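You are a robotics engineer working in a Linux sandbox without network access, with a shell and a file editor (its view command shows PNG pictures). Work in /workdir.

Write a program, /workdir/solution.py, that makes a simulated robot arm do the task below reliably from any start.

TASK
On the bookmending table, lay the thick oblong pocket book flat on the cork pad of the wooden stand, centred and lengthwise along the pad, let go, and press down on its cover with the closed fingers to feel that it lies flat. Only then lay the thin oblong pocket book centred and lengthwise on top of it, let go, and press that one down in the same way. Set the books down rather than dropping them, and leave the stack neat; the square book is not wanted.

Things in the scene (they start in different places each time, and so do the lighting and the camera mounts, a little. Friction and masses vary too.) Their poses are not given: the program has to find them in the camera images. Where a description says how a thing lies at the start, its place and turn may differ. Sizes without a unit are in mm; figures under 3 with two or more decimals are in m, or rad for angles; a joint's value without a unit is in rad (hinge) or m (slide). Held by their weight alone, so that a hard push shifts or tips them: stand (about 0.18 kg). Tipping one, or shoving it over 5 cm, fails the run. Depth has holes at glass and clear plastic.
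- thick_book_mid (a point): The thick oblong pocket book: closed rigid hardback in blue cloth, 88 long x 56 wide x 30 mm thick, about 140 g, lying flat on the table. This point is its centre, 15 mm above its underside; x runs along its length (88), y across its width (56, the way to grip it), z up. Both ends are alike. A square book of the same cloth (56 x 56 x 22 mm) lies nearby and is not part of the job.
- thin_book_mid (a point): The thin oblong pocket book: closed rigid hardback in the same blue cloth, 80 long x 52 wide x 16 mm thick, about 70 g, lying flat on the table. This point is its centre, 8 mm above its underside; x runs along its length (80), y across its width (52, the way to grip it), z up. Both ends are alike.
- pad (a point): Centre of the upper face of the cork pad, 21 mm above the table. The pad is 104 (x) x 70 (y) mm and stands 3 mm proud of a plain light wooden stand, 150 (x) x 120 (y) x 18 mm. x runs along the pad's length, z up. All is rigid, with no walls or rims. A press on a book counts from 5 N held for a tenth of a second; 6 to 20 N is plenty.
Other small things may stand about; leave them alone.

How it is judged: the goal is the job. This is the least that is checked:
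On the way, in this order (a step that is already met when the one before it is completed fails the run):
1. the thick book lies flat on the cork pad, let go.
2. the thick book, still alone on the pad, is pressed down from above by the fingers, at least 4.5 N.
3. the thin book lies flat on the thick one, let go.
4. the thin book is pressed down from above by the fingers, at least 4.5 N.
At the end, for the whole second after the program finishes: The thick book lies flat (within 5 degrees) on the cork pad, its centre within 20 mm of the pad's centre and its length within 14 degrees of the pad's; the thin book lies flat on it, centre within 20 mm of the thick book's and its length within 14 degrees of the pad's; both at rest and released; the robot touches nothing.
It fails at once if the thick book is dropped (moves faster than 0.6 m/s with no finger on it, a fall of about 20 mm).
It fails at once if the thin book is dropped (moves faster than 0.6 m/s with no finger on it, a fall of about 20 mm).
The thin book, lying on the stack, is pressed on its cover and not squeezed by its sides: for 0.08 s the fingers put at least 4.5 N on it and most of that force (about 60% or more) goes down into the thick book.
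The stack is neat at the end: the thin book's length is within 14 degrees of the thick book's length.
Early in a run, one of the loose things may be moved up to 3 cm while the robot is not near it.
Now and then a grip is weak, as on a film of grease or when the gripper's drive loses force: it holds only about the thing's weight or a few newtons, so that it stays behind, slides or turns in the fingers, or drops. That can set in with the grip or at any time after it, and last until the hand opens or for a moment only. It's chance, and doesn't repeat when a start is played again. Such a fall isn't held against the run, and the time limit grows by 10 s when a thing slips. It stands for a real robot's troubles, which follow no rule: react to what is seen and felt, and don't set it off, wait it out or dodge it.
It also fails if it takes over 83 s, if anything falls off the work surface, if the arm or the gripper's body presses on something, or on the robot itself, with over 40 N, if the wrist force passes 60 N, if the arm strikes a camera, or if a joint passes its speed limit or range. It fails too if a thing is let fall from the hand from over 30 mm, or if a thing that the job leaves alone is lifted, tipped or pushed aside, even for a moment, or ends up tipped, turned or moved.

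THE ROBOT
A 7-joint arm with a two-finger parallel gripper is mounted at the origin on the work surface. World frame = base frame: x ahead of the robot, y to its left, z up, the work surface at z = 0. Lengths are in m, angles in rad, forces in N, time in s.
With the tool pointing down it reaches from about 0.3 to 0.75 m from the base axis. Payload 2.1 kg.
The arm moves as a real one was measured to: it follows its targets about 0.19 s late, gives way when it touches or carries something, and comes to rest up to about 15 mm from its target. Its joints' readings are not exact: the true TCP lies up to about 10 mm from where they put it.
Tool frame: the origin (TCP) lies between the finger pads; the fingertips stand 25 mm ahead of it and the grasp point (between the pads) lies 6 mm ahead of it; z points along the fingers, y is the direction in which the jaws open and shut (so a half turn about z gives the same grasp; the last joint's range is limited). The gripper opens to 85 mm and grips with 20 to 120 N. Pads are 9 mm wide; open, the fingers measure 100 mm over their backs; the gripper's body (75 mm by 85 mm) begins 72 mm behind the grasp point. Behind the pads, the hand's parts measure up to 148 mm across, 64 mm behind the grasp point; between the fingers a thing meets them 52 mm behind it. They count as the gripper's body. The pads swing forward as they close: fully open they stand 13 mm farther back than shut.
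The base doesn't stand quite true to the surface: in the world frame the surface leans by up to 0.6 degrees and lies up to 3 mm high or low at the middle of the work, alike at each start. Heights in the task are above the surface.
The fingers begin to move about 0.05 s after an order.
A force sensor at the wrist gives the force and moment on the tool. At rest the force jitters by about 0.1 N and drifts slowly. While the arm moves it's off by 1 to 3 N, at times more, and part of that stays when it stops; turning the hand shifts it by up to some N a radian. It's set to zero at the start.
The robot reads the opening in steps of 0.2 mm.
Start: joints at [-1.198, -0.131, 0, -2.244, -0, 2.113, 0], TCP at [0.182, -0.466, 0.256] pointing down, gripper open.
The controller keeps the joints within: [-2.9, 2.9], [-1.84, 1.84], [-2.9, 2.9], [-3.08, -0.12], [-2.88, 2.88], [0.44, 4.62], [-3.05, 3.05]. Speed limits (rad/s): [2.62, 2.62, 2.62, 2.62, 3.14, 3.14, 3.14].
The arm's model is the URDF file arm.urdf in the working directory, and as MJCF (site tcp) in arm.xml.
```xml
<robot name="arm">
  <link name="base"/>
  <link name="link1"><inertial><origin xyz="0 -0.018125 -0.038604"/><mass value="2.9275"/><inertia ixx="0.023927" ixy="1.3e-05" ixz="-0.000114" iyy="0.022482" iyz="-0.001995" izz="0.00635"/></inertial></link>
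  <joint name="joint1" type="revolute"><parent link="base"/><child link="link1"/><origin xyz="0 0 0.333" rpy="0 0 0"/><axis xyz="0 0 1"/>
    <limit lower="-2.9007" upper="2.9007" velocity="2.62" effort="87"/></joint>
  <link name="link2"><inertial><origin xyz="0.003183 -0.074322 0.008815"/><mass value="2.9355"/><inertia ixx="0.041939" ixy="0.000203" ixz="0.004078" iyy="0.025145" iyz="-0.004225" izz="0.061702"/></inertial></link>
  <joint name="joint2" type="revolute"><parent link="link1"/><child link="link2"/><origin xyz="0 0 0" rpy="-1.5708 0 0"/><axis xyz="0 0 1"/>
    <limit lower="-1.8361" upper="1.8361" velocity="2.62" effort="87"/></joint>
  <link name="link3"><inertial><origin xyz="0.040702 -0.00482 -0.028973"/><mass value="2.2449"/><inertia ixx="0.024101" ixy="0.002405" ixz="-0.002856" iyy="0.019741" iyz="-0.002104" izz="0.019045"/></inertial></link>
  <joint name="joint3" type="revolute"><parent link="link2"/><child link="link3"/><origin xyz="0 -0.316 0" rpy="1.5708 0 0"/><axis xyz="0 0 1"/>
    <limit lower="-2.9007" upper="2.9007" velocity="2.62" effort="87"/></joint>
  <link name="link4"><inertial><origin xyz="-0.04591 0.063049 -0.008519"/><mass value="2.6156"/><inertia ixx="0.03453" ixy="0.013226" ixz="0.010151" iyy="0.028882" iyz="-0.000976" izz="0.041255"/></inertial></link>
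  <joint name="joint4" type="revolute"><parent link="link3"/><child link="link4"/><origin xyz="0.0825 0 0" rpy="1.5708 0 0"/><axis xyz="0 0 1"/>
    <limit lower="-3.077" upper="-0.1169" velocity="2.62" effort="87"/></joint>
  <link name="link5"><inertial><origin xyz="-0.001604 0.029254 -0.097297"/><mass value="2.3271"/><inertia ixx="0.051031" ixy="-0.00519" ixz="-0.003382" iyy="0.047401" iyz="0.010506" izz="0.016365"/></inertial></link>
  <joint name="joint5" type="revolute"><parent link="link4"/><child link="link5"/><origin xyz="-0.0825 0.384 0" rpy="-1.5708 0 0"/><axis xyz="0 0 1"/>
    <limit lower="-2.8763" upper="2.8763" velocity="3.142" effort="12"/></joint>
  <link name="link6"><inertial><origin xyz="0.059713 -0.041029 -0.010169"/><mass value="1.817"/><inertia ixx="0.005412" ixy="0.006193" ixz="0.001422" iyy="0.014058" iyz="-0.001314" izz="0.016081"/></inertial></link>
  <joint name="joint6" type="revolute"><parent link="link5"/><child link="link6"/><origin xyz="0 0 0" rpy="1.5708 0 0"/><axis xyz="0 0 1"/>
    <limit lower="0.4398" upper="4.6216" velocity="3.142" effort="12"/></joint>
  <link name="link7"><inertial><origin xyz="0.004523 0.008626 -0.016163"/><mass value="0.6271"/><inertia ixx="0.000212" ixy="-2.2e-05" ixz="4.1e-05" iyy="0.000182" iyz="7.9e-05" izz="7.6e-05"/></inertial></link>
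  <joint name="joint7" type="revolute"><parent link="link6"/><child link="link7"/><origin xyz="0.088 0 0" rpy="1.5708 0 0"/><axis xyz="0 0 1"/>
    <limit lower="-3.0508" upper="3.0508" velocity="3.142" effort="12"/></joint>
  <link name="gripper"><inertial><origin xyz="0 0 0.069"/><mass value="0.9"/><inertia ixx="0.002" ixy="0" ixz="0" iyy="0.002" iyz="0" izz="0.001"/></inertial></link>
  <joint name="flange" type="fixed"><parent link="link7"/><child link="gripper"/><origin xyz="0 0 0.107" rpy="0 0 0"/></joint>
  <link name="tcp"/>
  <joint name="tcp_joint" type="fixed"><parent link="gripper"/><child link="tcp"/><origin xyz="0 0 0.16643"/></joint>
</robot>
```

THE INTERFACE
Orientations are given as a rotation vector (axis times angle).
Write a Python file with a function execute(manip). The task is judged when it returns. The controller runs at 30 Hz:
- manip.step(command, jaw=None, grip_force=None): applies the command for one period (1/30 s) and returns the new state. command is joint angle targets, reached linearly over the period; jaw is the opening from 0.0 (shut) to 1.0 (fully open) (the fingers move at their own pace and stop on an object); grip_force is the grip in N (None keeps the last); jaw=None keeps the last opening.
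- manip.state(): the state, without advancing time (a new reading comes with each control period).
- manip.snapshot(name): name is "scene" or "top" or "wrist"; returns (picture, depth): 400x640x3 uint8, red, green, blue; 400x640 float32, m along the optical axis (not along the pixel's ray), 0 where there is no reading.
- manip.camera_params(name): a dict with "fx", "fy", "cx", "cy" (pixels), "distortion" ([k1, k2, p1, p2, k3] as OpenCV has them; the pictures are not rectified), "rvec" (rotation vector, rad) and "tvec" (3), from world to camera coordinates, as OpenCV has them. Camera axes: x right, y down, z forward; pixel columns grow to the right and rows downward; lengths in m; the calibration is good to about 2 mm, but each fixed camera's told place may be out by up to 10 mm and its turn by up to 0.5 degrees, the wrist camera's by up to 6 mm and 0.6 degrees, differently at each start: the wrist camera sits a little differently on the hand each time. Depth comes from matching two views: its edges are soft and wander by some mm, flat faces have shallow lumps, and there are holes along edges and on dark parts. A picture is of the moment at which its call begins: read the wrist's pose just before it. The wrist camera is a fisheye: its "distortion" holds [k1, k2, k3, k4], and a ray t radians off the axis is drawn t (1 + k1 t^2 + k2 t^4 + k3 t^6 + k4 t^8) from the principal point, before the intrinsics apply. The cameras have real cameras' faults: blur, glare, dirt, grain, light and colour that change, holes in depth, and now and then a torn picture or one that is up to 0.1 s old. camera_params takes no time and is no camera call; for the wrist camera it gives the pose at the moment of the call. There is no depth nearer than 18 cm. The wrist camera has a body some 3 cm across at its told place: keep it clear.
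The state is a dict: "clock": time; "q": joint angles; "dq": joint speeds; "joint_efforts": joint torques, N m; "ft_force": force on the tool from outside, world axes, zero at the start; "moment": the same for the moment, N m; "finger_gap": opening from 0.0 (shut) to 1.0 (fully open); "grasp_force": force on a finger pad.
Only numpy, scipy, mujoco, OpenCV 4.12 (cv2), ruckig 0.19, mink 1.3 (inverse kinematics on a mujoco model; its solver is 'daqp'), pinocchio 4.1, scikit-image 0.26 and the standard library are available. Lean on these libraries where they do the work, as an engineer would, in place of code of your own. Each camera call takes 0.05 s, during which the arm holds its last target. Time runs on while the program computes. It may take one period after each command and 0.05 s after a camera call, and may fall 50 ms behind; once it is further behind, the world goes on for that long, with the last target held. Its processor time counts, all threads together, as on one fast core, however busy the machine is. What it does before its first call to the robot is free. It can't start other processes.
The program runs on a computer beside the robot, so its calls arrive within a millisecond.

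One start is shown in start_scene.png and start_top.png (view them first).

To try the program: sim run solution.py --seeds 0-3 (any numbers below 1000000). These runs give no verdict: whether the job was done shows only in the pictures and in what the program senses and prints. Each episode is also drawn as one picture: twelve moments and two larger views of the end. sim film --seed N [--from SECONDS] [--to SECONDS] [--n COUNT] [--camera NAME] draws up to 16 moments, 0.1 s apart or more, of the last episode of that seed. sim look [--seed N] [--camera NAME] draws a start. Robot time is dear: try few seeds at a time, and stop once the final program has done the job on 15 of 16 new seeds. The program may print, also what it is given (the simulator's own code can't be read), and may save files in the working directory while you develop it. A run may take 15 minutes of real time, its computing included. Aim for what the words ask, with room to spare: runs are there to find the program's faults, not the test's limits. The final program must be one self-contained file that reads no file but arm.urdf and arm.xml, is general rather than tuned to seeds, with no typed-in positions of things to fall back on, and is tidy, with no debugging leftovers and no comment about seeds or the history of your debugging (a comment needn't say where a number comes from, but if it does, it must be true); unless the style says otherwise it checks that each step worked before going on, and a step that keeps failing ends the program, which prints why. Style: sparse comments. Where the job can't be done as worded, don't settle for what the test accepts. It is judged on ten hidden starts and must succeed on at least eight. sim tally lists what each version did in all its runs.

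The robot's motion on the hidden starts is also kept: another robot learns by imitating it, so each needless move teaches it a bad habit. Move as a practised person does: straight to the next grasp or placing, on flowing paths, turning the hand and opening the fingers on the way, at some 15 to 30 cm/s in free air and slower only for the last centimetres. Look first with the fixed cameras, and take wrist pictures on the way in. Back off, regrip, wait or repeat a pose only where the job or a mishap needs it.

View /workdir/start_scene.png

View /workdir/start_top.png

```bash
cd /workdir; ls -la; cat arm.xml; sim --help; sim run --help; nproc
```

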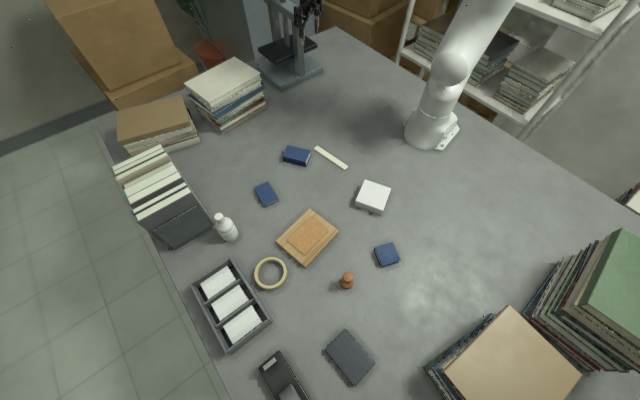

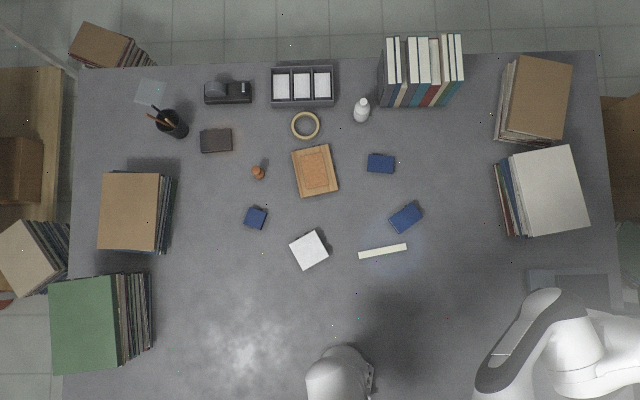

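```text
total 756
drwxr-xr-x  3 agent agent   4096 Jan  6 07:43 .
drwxr-xr-x 23 root  root    4096 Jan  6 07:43 ..
-rw-r--r--  1 agent agent   3549 Jan  1  1970 arm.urdf
-rw-r--r--  1 agent agent   2522 Jan  1  1970 arm.xml
drwxr-xr-x  2 agent agent   4096 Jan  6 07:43 pics
-rw-r--r--  1 agent agent 328090 Jan  1  1970 start_scene.png
-rw-r--r--  1 agent agent 419894 Jan  1  1970 start_top.png
<mujoco model="arm">
  <compiler angle="radian" eulerseq="XYZ"/>
  <worldbody>
    <body name="link1" pos="0 0 0.333" euler="0 0 0">
      <joint name="joint1" axis="0 0 1" range="-2.9007 2.9007" armature="0.187"/>
      <inertial pos="0 -0.018125 -0.038604" mass="2.9275" fullinertia="0.023927 0.022482 0.00635 1.3e-05 -0.000114 -0.001995"/>
      <body name="link2" pos="0 0 0" euler="-1.5708 0 0">
        <joint name="joint2" axis="0 0 1" range="-1.8361 1.8361" armature="0.0886"/>
        <inertial pos="0.003183 -0.074322 0.008815" mass="2.9355" fullinertia="0.041939 0.025145 0.061702 0.000203 0.004078 -0.004225"/>
        <body name="link3" pos="0 -0.316 0" euler="1.5708 0 0">
          <joint name="joint3" axis="0 0 1" range="-2.9007 2.9007" armature="0.0942"/>
          <inertial pos="0.040702 -0.00482 -0.028973" mass="2.2449" fullinertia="0.024101 0.019741 0.019045 0.002405 -0.002856 -0.002104"/>
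          <body name="link4" pos="0.0825 0 0" euler="1.5708 0 0">
            <joint name="joint4" axis="0 0 1" range="-3.077 -0.1169" armature="0.119"/>
            <inertial pos="-0.04591 0.063049 -0.008519" mass="2.6156" fullinertia="0.03453 0.028882 0.041255 0.013226 0.010151 -0.000976"/>
            <body name="link5" pos="-0.0825 0.384 0" euler="-1.5708 0 0">
              <joint name="joint5" axis="0 0 1" range="-2.8763 2.8763" armature="0.0706"/>
              <inertial pos="-0.001604 0.029254 -0.097297" mass="2.3271" fullinertia="0.051031 0.047401 0.016365 -0.00519 -0.003382 0.010506"/>
              <body name="link6" pos="0 0 0" euler="1.5708 0 0">
                <joint name="joint6" axis="0 0 1" range="0.4398 4.6216" armature="0.0382"/>
                <inertial pos="0.059713 -0.041029 -0.010169" mass="1.817" fullinertia="0.005412 0.014058 0.016081 0.006193 0.001422 -0.001314"/>
                <body name="link7" pos="0.088 0 0" euler="1.5708 0 0">
                  <joint name="joint7" axis="0 0 1" range="-3.0508 3.0508" armature="0.0348"/>
                  <inertial pos="0.004523 0.008626 -0.016163" mass="0.6271" fullinertia="0.000212 0.000182 7.6e-05 -2.2e-05 4.1e-05 7.9e-05"/>
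                  <body name="gripper" pos="0 0 0.107" euler="0 0 0">
                    <inertial pos="0 0 0.069" mass="0.9" diaginertia="0.002 0.002 0.001"/>
                    <site name="tcp" pos="0 0 0.16643"/>
                  </body>
                </body>
              </body>
            </body>
          </body>
        </body>
      </body>
    </body>
  </worldbody>
</mujoco>usage: sim [-h] {run,look,film,tally} ...

positional arguments:
  {run,look,film,tally}

options:
  -h, --help            show this help message and exit
usage: sim run [-h] [--seeds SEEDS] [--film] program

positional arguments:
  program

options:
  -h, --help     show this help message and exit
  --seeds SEEDS
  --film
4
```

```bash
cd /workdir; sim look --help; sim film --help; mkdir -p dev; cat > dev/cap.py <<'E'
import numpy as np, pickle, time, os
def execute(manip):
    out={}
    for n in ("top","scene","wrist"):
        out[n]=[(manip.camera_params(n),)+tuple(manip.snapshot(n)) for i in range(3)]
    out['state']=manip.state()
    k=len([f for f in os.listdir('/workdir/dev') if f.startswith('cap_')])
    pickle.dump(out,open('/workdir/dev/cap_%d.pkl'%k,'wb'))
    print(k,out['state'])
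    for n in ("top","scene","wrist"): print(n,out[n][0][0])
E
time sim run dev/cap.py --seeds 0-1; ls dev pics
```

```text
usage: sim look [-h] [--seed SEED] [--camera CAMERA]

options:
  -h, --help       show this help message and exit
  --seed SEED
  --camera CAMERA
usage: sim film [-h] [--seed SEED] [--from START] [--to STOP] [--n N]
                [--camera CAMERA]

options:
  -h, --help       show this help message and exit
  --seed SEED
  --from START
  --to STOP
  --n N
  --camera CAMERA
seed 0: ran (1.75 s)
  peaks (forces smoothed over 0.04 s; joint_speed as a share of its limit): {'wrist_N': 0.05, 'joint_speed': 0.0}
  printed:
    1 {'clock': 0.45, 'q': array([-1.19796693e+00, -1.29779452e-01,  4.13545507e-05, -2.24512327e+00,
           -5.65551041e-05,  2.11227059e+00,  2.25773628e-05]), 'dq': array([-1.83154929e-04, -3.97776460e-04, -4.85420720e-04,  3.66816987e-05,
           -2.68818772e-04,  6.25404364e-04,  1.28343208e-04]), 'joint_efforts': array([ -0.16550918, -26.69129463,  -0.32085087,  23.42598937,
             0.67289789,   2.47167515,   0.07500892]), 'ft_force': array([ 0.10373544, -0.08111124,  0.09159867]), 'moment': array([-0.00503567, -0.00155642, -0.00199038]), 'grasp_force': 0.0, 'finger_gap': 0.9996604215456675}
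    top {'fx': 385.01666666666665, 'fy': 385.1333333333334, 'cx': 322.5444444444445, 'cy': 201.2722222222222, 'distortion': array([ 5.900e-03, -4.444e-02, -1.500e-04, -7.000e-05,  3.001e-02]), 'rvec': array([ 2.14258375, -2.16467446,  0.14008178]), 'tvec': array([0.01742099, 0.51341196, 1.12817156])}
    scene {'fx': 273.29629629629625, 'fy': 273.29629629629625, 'cx': 319.5, 'cy': 199.5, 'distortion': array([-0.0058,  0.0002,  0.    ,  0.    ,  0.    ]), 'rvec': array([ 0.89586053,  2.74173493, -0.72581679]), 'tvec': array([ 0.38019087, -0.24750536,  1.06198067])}
    wrist {'fx': 152.5, 'fy': 152.2, 'cx': 320.5, 'cy': 197.15, 'distortion': array([ 0.1013, -0.0175,  0.    ,  0.    ]), 'rvec': array([-2.86360531, -0.54006049, -0.06265323]), 'tvec': array([-0.00897789, -0.51520517,  0.29160688])}
seed 1: ran (1.75 s)
  peaks (forces smoothed over 0.04 s; joint_speed as a share of its limit): {'wrist_N': 0.05, 'joint_speed': 0.0}
  printed:
    0 {'clock': 0.45, 'q': array([-1.19801487e+00, -1.29801397e-01,  1.60763992e-05, -2.24516589e+00,
           -1.10246027e-05,  2.11227547e+00, -2.64129140e-05]), 'dq': array([-4.27800580e-04, -1.75970317e-04, -8.96372373e-05,  4.80421509e-05,
            1.43713568e-04, -1.71712512e-04, -1.88918346e-05]), 'joint_efforts': array([ -0.15623694, -26.694343  ,  -0.31696467,  23.42124966,
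             0.67050527,   2.48221851,   0.08086181]), 'ft_force': array([-0.0135227 ,  0.03047329,  0.21272092]), 'moment': array([-0.00776889, -0.00462546,  0.00185029]), 'grasp_force': 0.0, 'finger_gap': 0.9996604215456675}
    top {'fx': 385.01666666666665, 'fy': 385.1333333333334, 'cx': 322.5444444444445, 'cy': 201.2722222222222, 'distortion': array([ 5.900e-03, -4.444e-02, -1.500e-04, -7.000e-05,  3.001e-02]), 'rvec': array([ 2.12328825, -2.16720166,  0.14218895]), 'tvec': array([0.04184342, 0.50366415, 1.14383085])}
    scene {'fx': 273.29629629629625, 'fy': 273.29629629629625, 'cx': 319.5, 'cy': 199.5, 'distortion': array([-0.0058,  0.0002,  0.    ,  0.    ,  0.    ]), 'rvec': array([ 0.96546886,  2.71558705, -0.71212553]), 'tvec': array([ 0.36300179, -0.28097263,  1.02476235])}
    wrist {'fx': 152.5, 'fy': 152.2, 'cx': 320.5, 'cy': 197.15, 'distortion': array([ 0.1013, -0.0175,  0.    ,  0.    ]), 'rvec': array([-2.86360531, -0.54006049, -0.06265323]), 'tvec': array([-0.00897889, -0.51520685,  0.29161305])}
2 run
dev:
cap.py
cap_0.pkl
cap_1.pkl

pics:

real	0m5.665s
user	0m0.016s
sys	0m0.011s
```

```bash
cd /workdir; cat > dev/cap.py <<'E'
import numpy as np, pickle, time, os
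def execute(manip):
    out={}
    for n in ("top","scene","wrist"):
        out[n]=[(manip.camera_params(n),)+tuple(manip.snapshot(n)) for i in range(3 if n!='wrist' else 1)]
    out['state']=manip.state()
    k=int(abs(out['top'][0][0]['tvec'][0])*1e6)
    pickle.dump(out,open('/workdir/dev/cap_%d.pkl'%k,'wb'))
    print(k)
E
sim run dev/cap.py --seeds 2-11 > dev/o.txt; python3 - <<'E'
import re,os
t=open('/workdir/dev/o.txt').read()
os.rename('dev/cap_0.pkl','dev/s1.pkl');os.rename('dev/cap_1.pkl','dev/s0.pkl')
for s,k in re.findall(r'seed (\d+):.*?printed:\s+(\d+)',t,re.S): os.rename(f'dev/cap_{k}.pkl',f'dev/s{s}.pkl')
import pickle,cv2,numpy as np
D=[pickle.load(open(f'dev/s{s}.pkl','rb')) for s in range(12)]
im=[cv2.resize(d['top'][0][1][40:340,140:500],None,fx=1.4,fy=1.4,interpolation=cv2.INTER_CUBIC) for d in D]
cv2.imwrite('dev/tops.png',np.vstack([np.hstack(im[i:i+4]) for i in (0,4,8)])[...,::-1])
d=D[0]
rows=[]
for n in ('top','scene','wrist'):
    z=d[n][0][2]; c=cv2.applyColorMap(np.clip(z/1.6*255,0,255).astype(np.uint8),cv2.COLORMAP_TURBO); c[z==0]=0
    rows.append(np.hstack([d[n][0][1][...,::-1],c]))
cv2.imwrite('dev/d.png',np.vstack(rows))
E
ls pics dev
```

View /workdir/dev/tops.png

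View /workdir/dev/d.png

```text
dev:
cap.py
d.png
o.txt
s0.pkl
s1.pkl
s10.pkl
s11.pkl
s2.pkl
s3.pkl
s4.pkl
s5.pkl
s6.pkl
s7.pkl
s8.pkl
s9.pkl
tops.png

pics:
```

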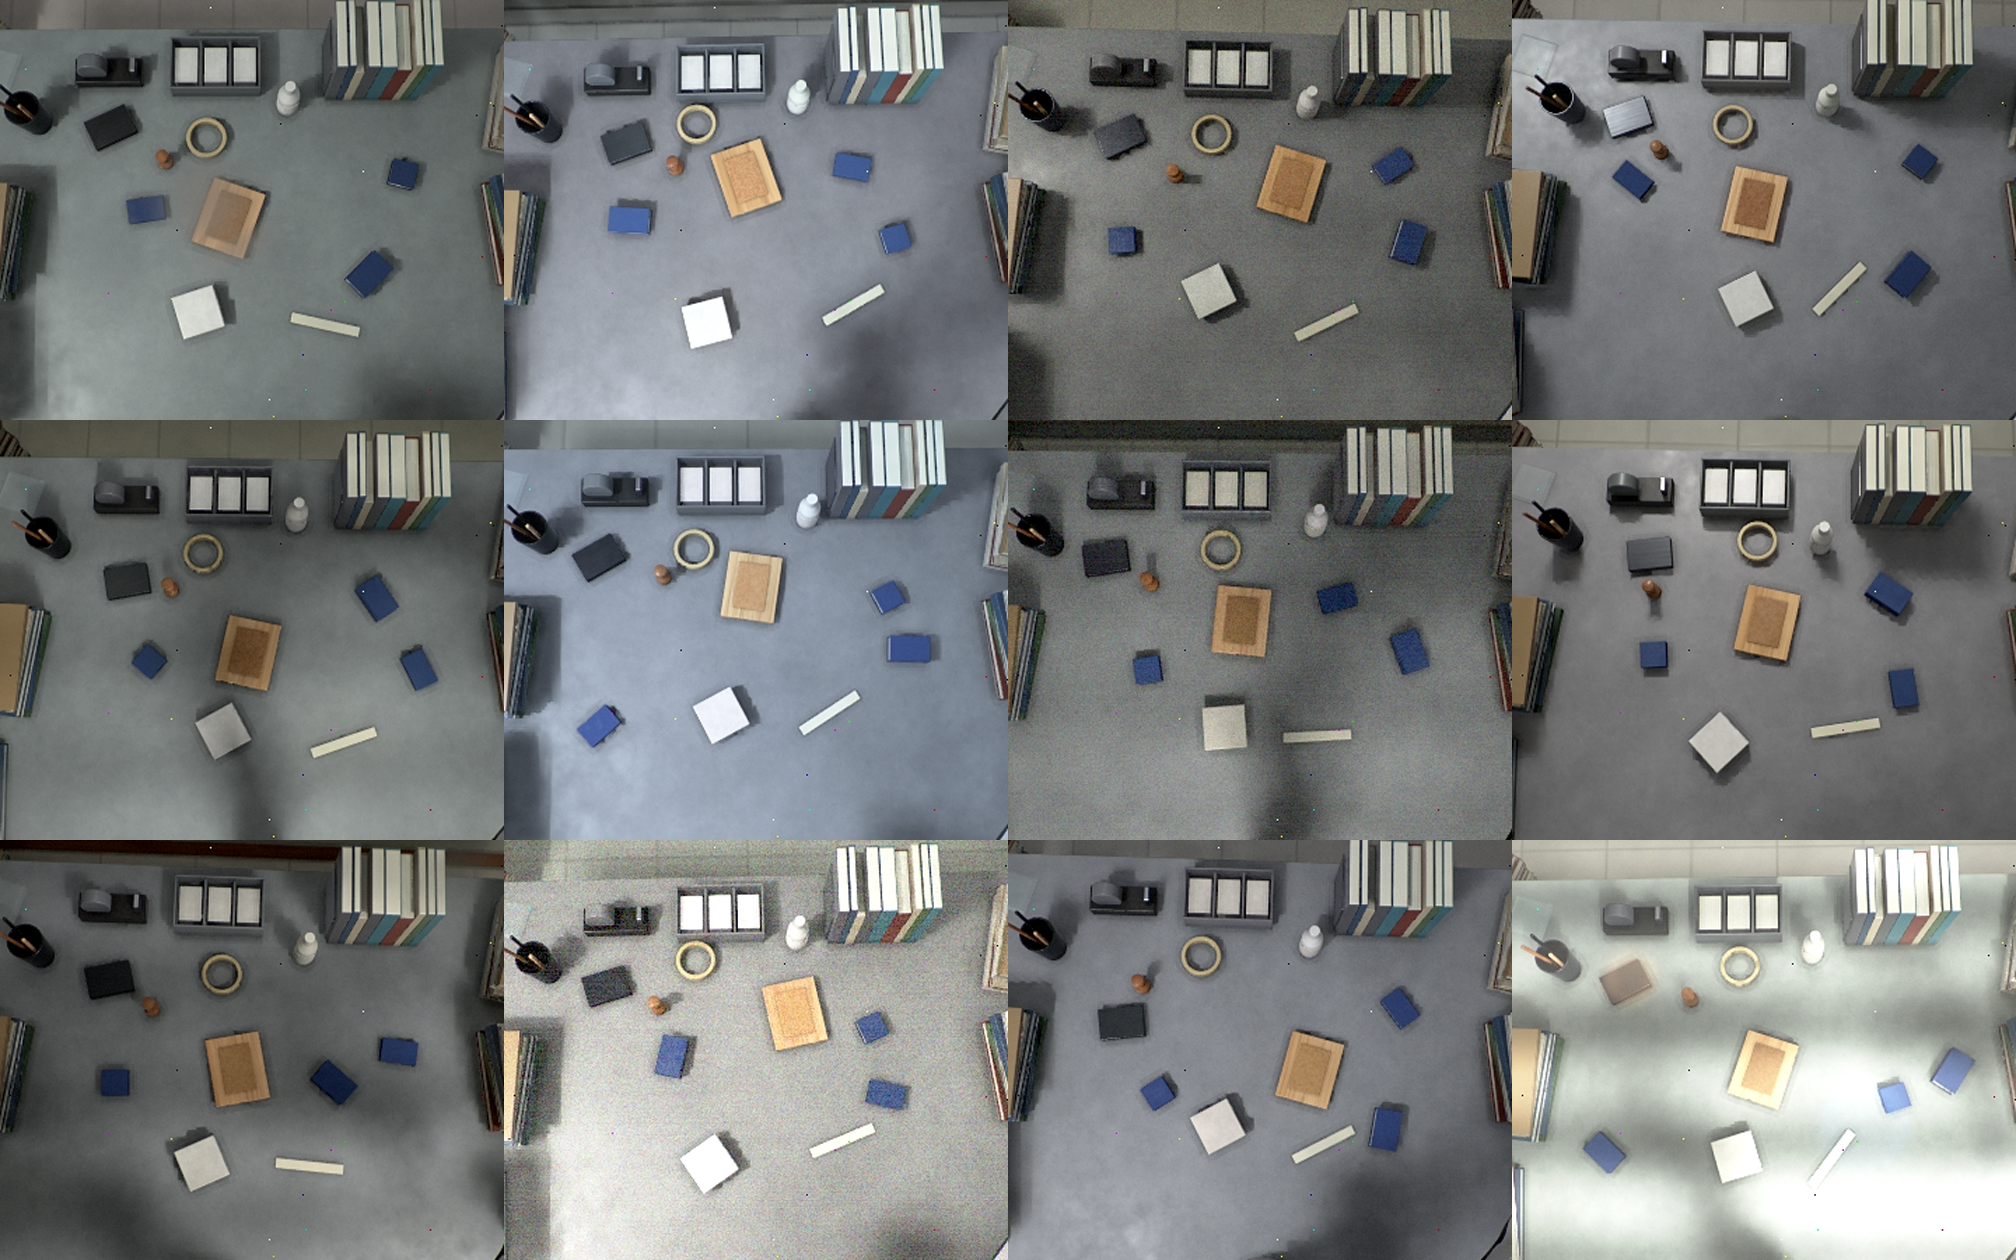

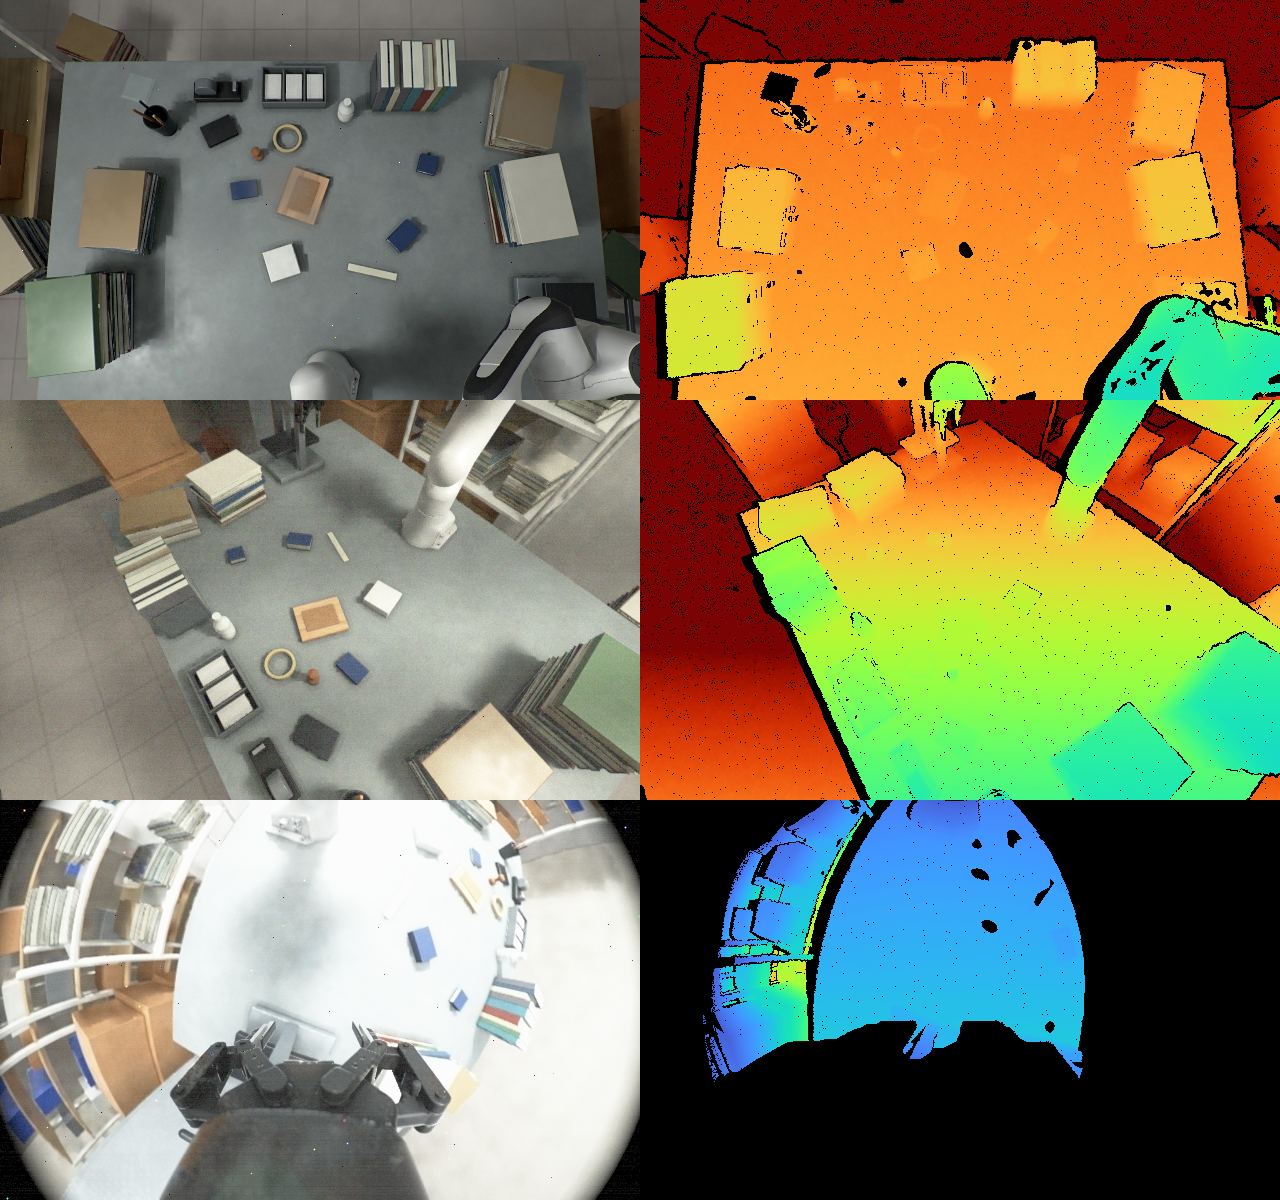

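```bash
cd /workdir; cat > dev/a.py <<'E'
import pickle,cv2,numpy as np,mujoco
from scipy.spatial.transform import Rotation as Ro
np.set_printoptions(precision=4,suppress=True)
m=mujoco.MjModel.from_xml_path('arm.xml');d=mujoco.MjData(m)
D=[pickle.load(open(f'dev/s{s}.pkl','rb')) for s in range(12)]
for x in D[:3]:
    d.qpos[:]=x['state']['q'];mujoco.mj_kinematics(m,d)
    Rt=d.site_xmat[0].reshape(3,3);pt=d.site_xpos[0]
    for n in ('top','scene','wrist'):
        c=x[n][0][0];R=cv2.Rodrigues(c['rvec'])[0];C=-R.T@c['tvec'];print(n,C)
    print(Rt,pt);print(Rt.T@(C-pt));print(Rt.T@R.T)
def cloud(c,z):
    u,v=np.meshgrid(np.arange(640.),np.arange(400.))
    K=np.array([[c['fx'],0,c['cx']],[0,c['fy'],c['cy']],[0,0,1]])
    n=cv2.undistortPoints(np.stack([u,v],-1).reshape(-1,1,2),K,c['distortion']).reshape(400,640,2)
    P=np.dstack([n*z[...,None],z]);R=cv2.Rodrigues(c['rvec'])[0]
    return (P-c['tvec'])@R
ims=[]
for s in (0,2,9,11):
  row=[]
  for n in('top','scene'):
    c,im,z=D[s][n][0];P=cloud(c,z)
    h=cv2.applyColorMap(np.clip((P[...,2]+.02)/.07*255,0,255).astype(np.uint8),cv2.COLORMAP_TURBO);h[z==0]=0
    sl=np.s_[100:320,180:480]
    row+=[cv2.resize(im[sl][...,::-1],None,fx=1.65,fy=1.65,interpolation=cv2.INTER_CUBIC),cv2.resize(h[sl],None,fx=1.65,fy=1.65,interpolation=0)]
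  ims.append(np.hstack(row))
cv2.imwrite('dev/d.png',np.vstack(ims))
E
python3 dev/a.py
```

View /workdir/dev/d.png

```text
top [0.3624 0.0123 1.1854]
scene [0.7508 0.3697 0.7957]
wrist [ 0.1667 -0.4017  0.4018]
[[ 0.3643 -0.9313 -0.0012]
 [-0.9313 -0.3643  0.0028]
 [-0.0031  0.     -1.    ]] [ 0.1819 -0.465   0.255 ]
[-0.0649 -0.0089 -0.1466]
[[ 0.0001  0.9728  0.2318]
 [-1.      0.0001 -0.0001]
 [-0.0001 -0.2318  0.9728]]
top [0.3399 0.0243 1.2032]
scene [0.7556 0.3496 0.7535]
wrist [ 0.1667 -0.4017  0.4018]
[[ 0.3643 -0.9313 -0.0011]
 [-0.9313 -0.3643  0.0029]
 [-0.0031  0.     -1.    ]] [ 0.1818 -0.465   0.255 ]
[-0.0649 -0.009  -0.1466]
[[ 0.      0.9728  0.2318]
 [-1.      0.     -0.    ]
 [-0.     -0.2318  0.9728]]
top [0.3547 0.0393 1.2131]
scene [0.769  0.3792 0.7776]
wrist [ 0.1667 -0.4017  0.4018]
[[ 0.3641 -0.9313 -0.0011]
 [-0.9313 -0.3641  0.0028]
 [-0.003  -0.     -1.    ]] [ 0.1818 -0.465   0.255 ]
[-0.0649 -0.009  -0.1466]
[[-0.0001  0.9728  0.2318]
 [-1.     -0.0001 -0.    ]
 [-0.     -0.2318  0.9728]]
```

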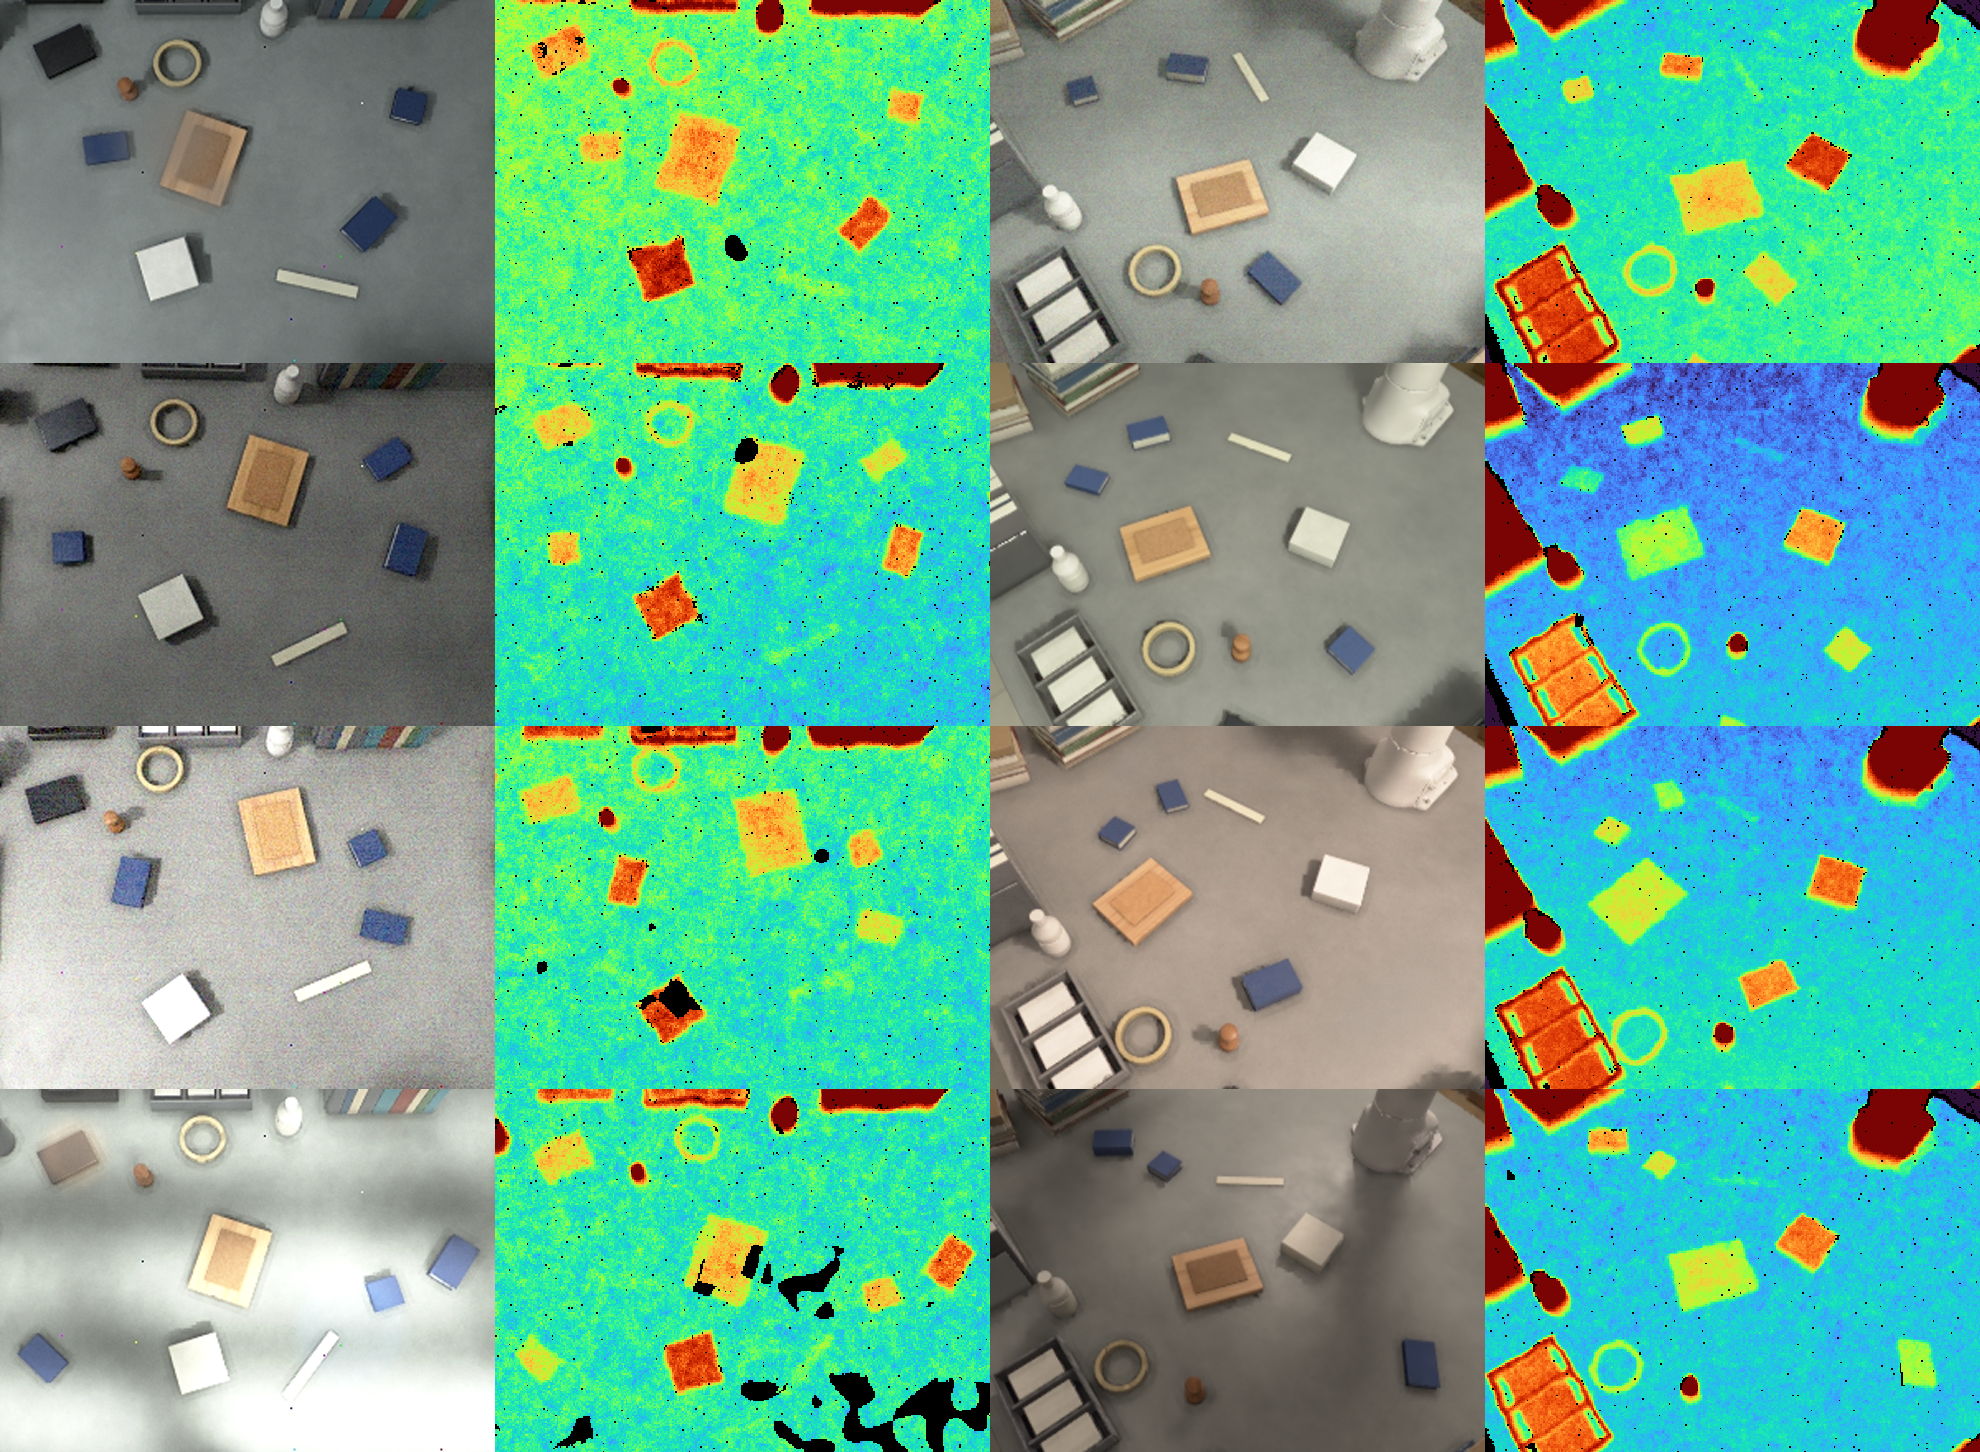

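```bash
cd /workdir; cat > dev/per.py <<'E'
import numpy as np, cv2
from dataclasses import dataclass

class View:
    def __init__(s, par, rgb, depth):
        s.rgb, s.depth = rgb, depth
        s.R = cv2.Rodrigues(np.asarray(par["rvec"], float))[0]
        s.eye = -s.R.T @ np.asarray(par["tvec"], float)
        s.K = np.array([[par["fx"], 0, par["cx"]], [0, par["fy"], par["cy"]], [0, 0, 1.]])
        s.dist = np.asarray(par["distortion"], float)
    def project(s, pts):
        c = (pts - s.eye) @ s.R.T
        r = np.hypot(c[..., 0], c[..., 1]) + 1e-9
        k = s.dist
        if len(k) == 4:
            t = np.arctan2(r, c[..., 2]); t2=t*t
            g = t * (1 + t2*(k[0]+t2*(k[1]+t2*(k[2]+t2*k[3])))) / r
        else:
            t2 = (r / c[..., 2]) ** 2
            g = (1 + t2*(k[0]+t2*(k[1]+t2*k[4]))) / c[..., 2]
        return (c[..., :2] * g[..., None] * np.diag(s.K)[:2] + s.K[:2, 2]).astype(np.float32), c[...,2]
    def sample(s, pts):
        uv, z = s.project(pts)
        col = cv2.remap(s.rgb, uv, None, cv2.INTER_LINEAR).astype(np.float32)
        d = cv2.remap(s.depth, uv, None, cv2.INTER_NEAREST)
        seen = s.eye + (pts - s.eye) * np.where(d > 0, d / z, np.nan)[..., None]
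        return col, seen
def grid(x0,x1,y0,y1,z,step):
    x,y=np.meshgrid(np.arange(x0,x1,step),np.arange(y0,y1,step),indexing='ij')
    return np.dstack([x,y,np.full_like(x,z)])
if __name__=='__main__':
    import pickle
    ims=[]
    for s in range(12):
        D=pickle.load(open(f'dev/s{s}.pkl','rb'))
        for n in ('top','scene'):
            v=View(*D[n][0]);G=grid(.2,.78,-.46,.46,.02,.003)
            col,seen=v.sample(G)
            col=cv2.GaussianBlur(col,(0,0),1)
            b=np.log((col[...,2]+8)/(col[...,0]+8));b-=np.median(b)
            ims.append(cv2.applyColorMap(np.clip(128+b*128,0,255).astype(np.uint8),cv2.COLORMAP_TURBO)[::-1,::-1])
    cv2.imwrite('dev/d.png',np.vstack([np.hstack(ims[i:i+6]) for i in range(0,24,6)]))
E
python3 dev/per.py
```

View /workdir/dev/d.png

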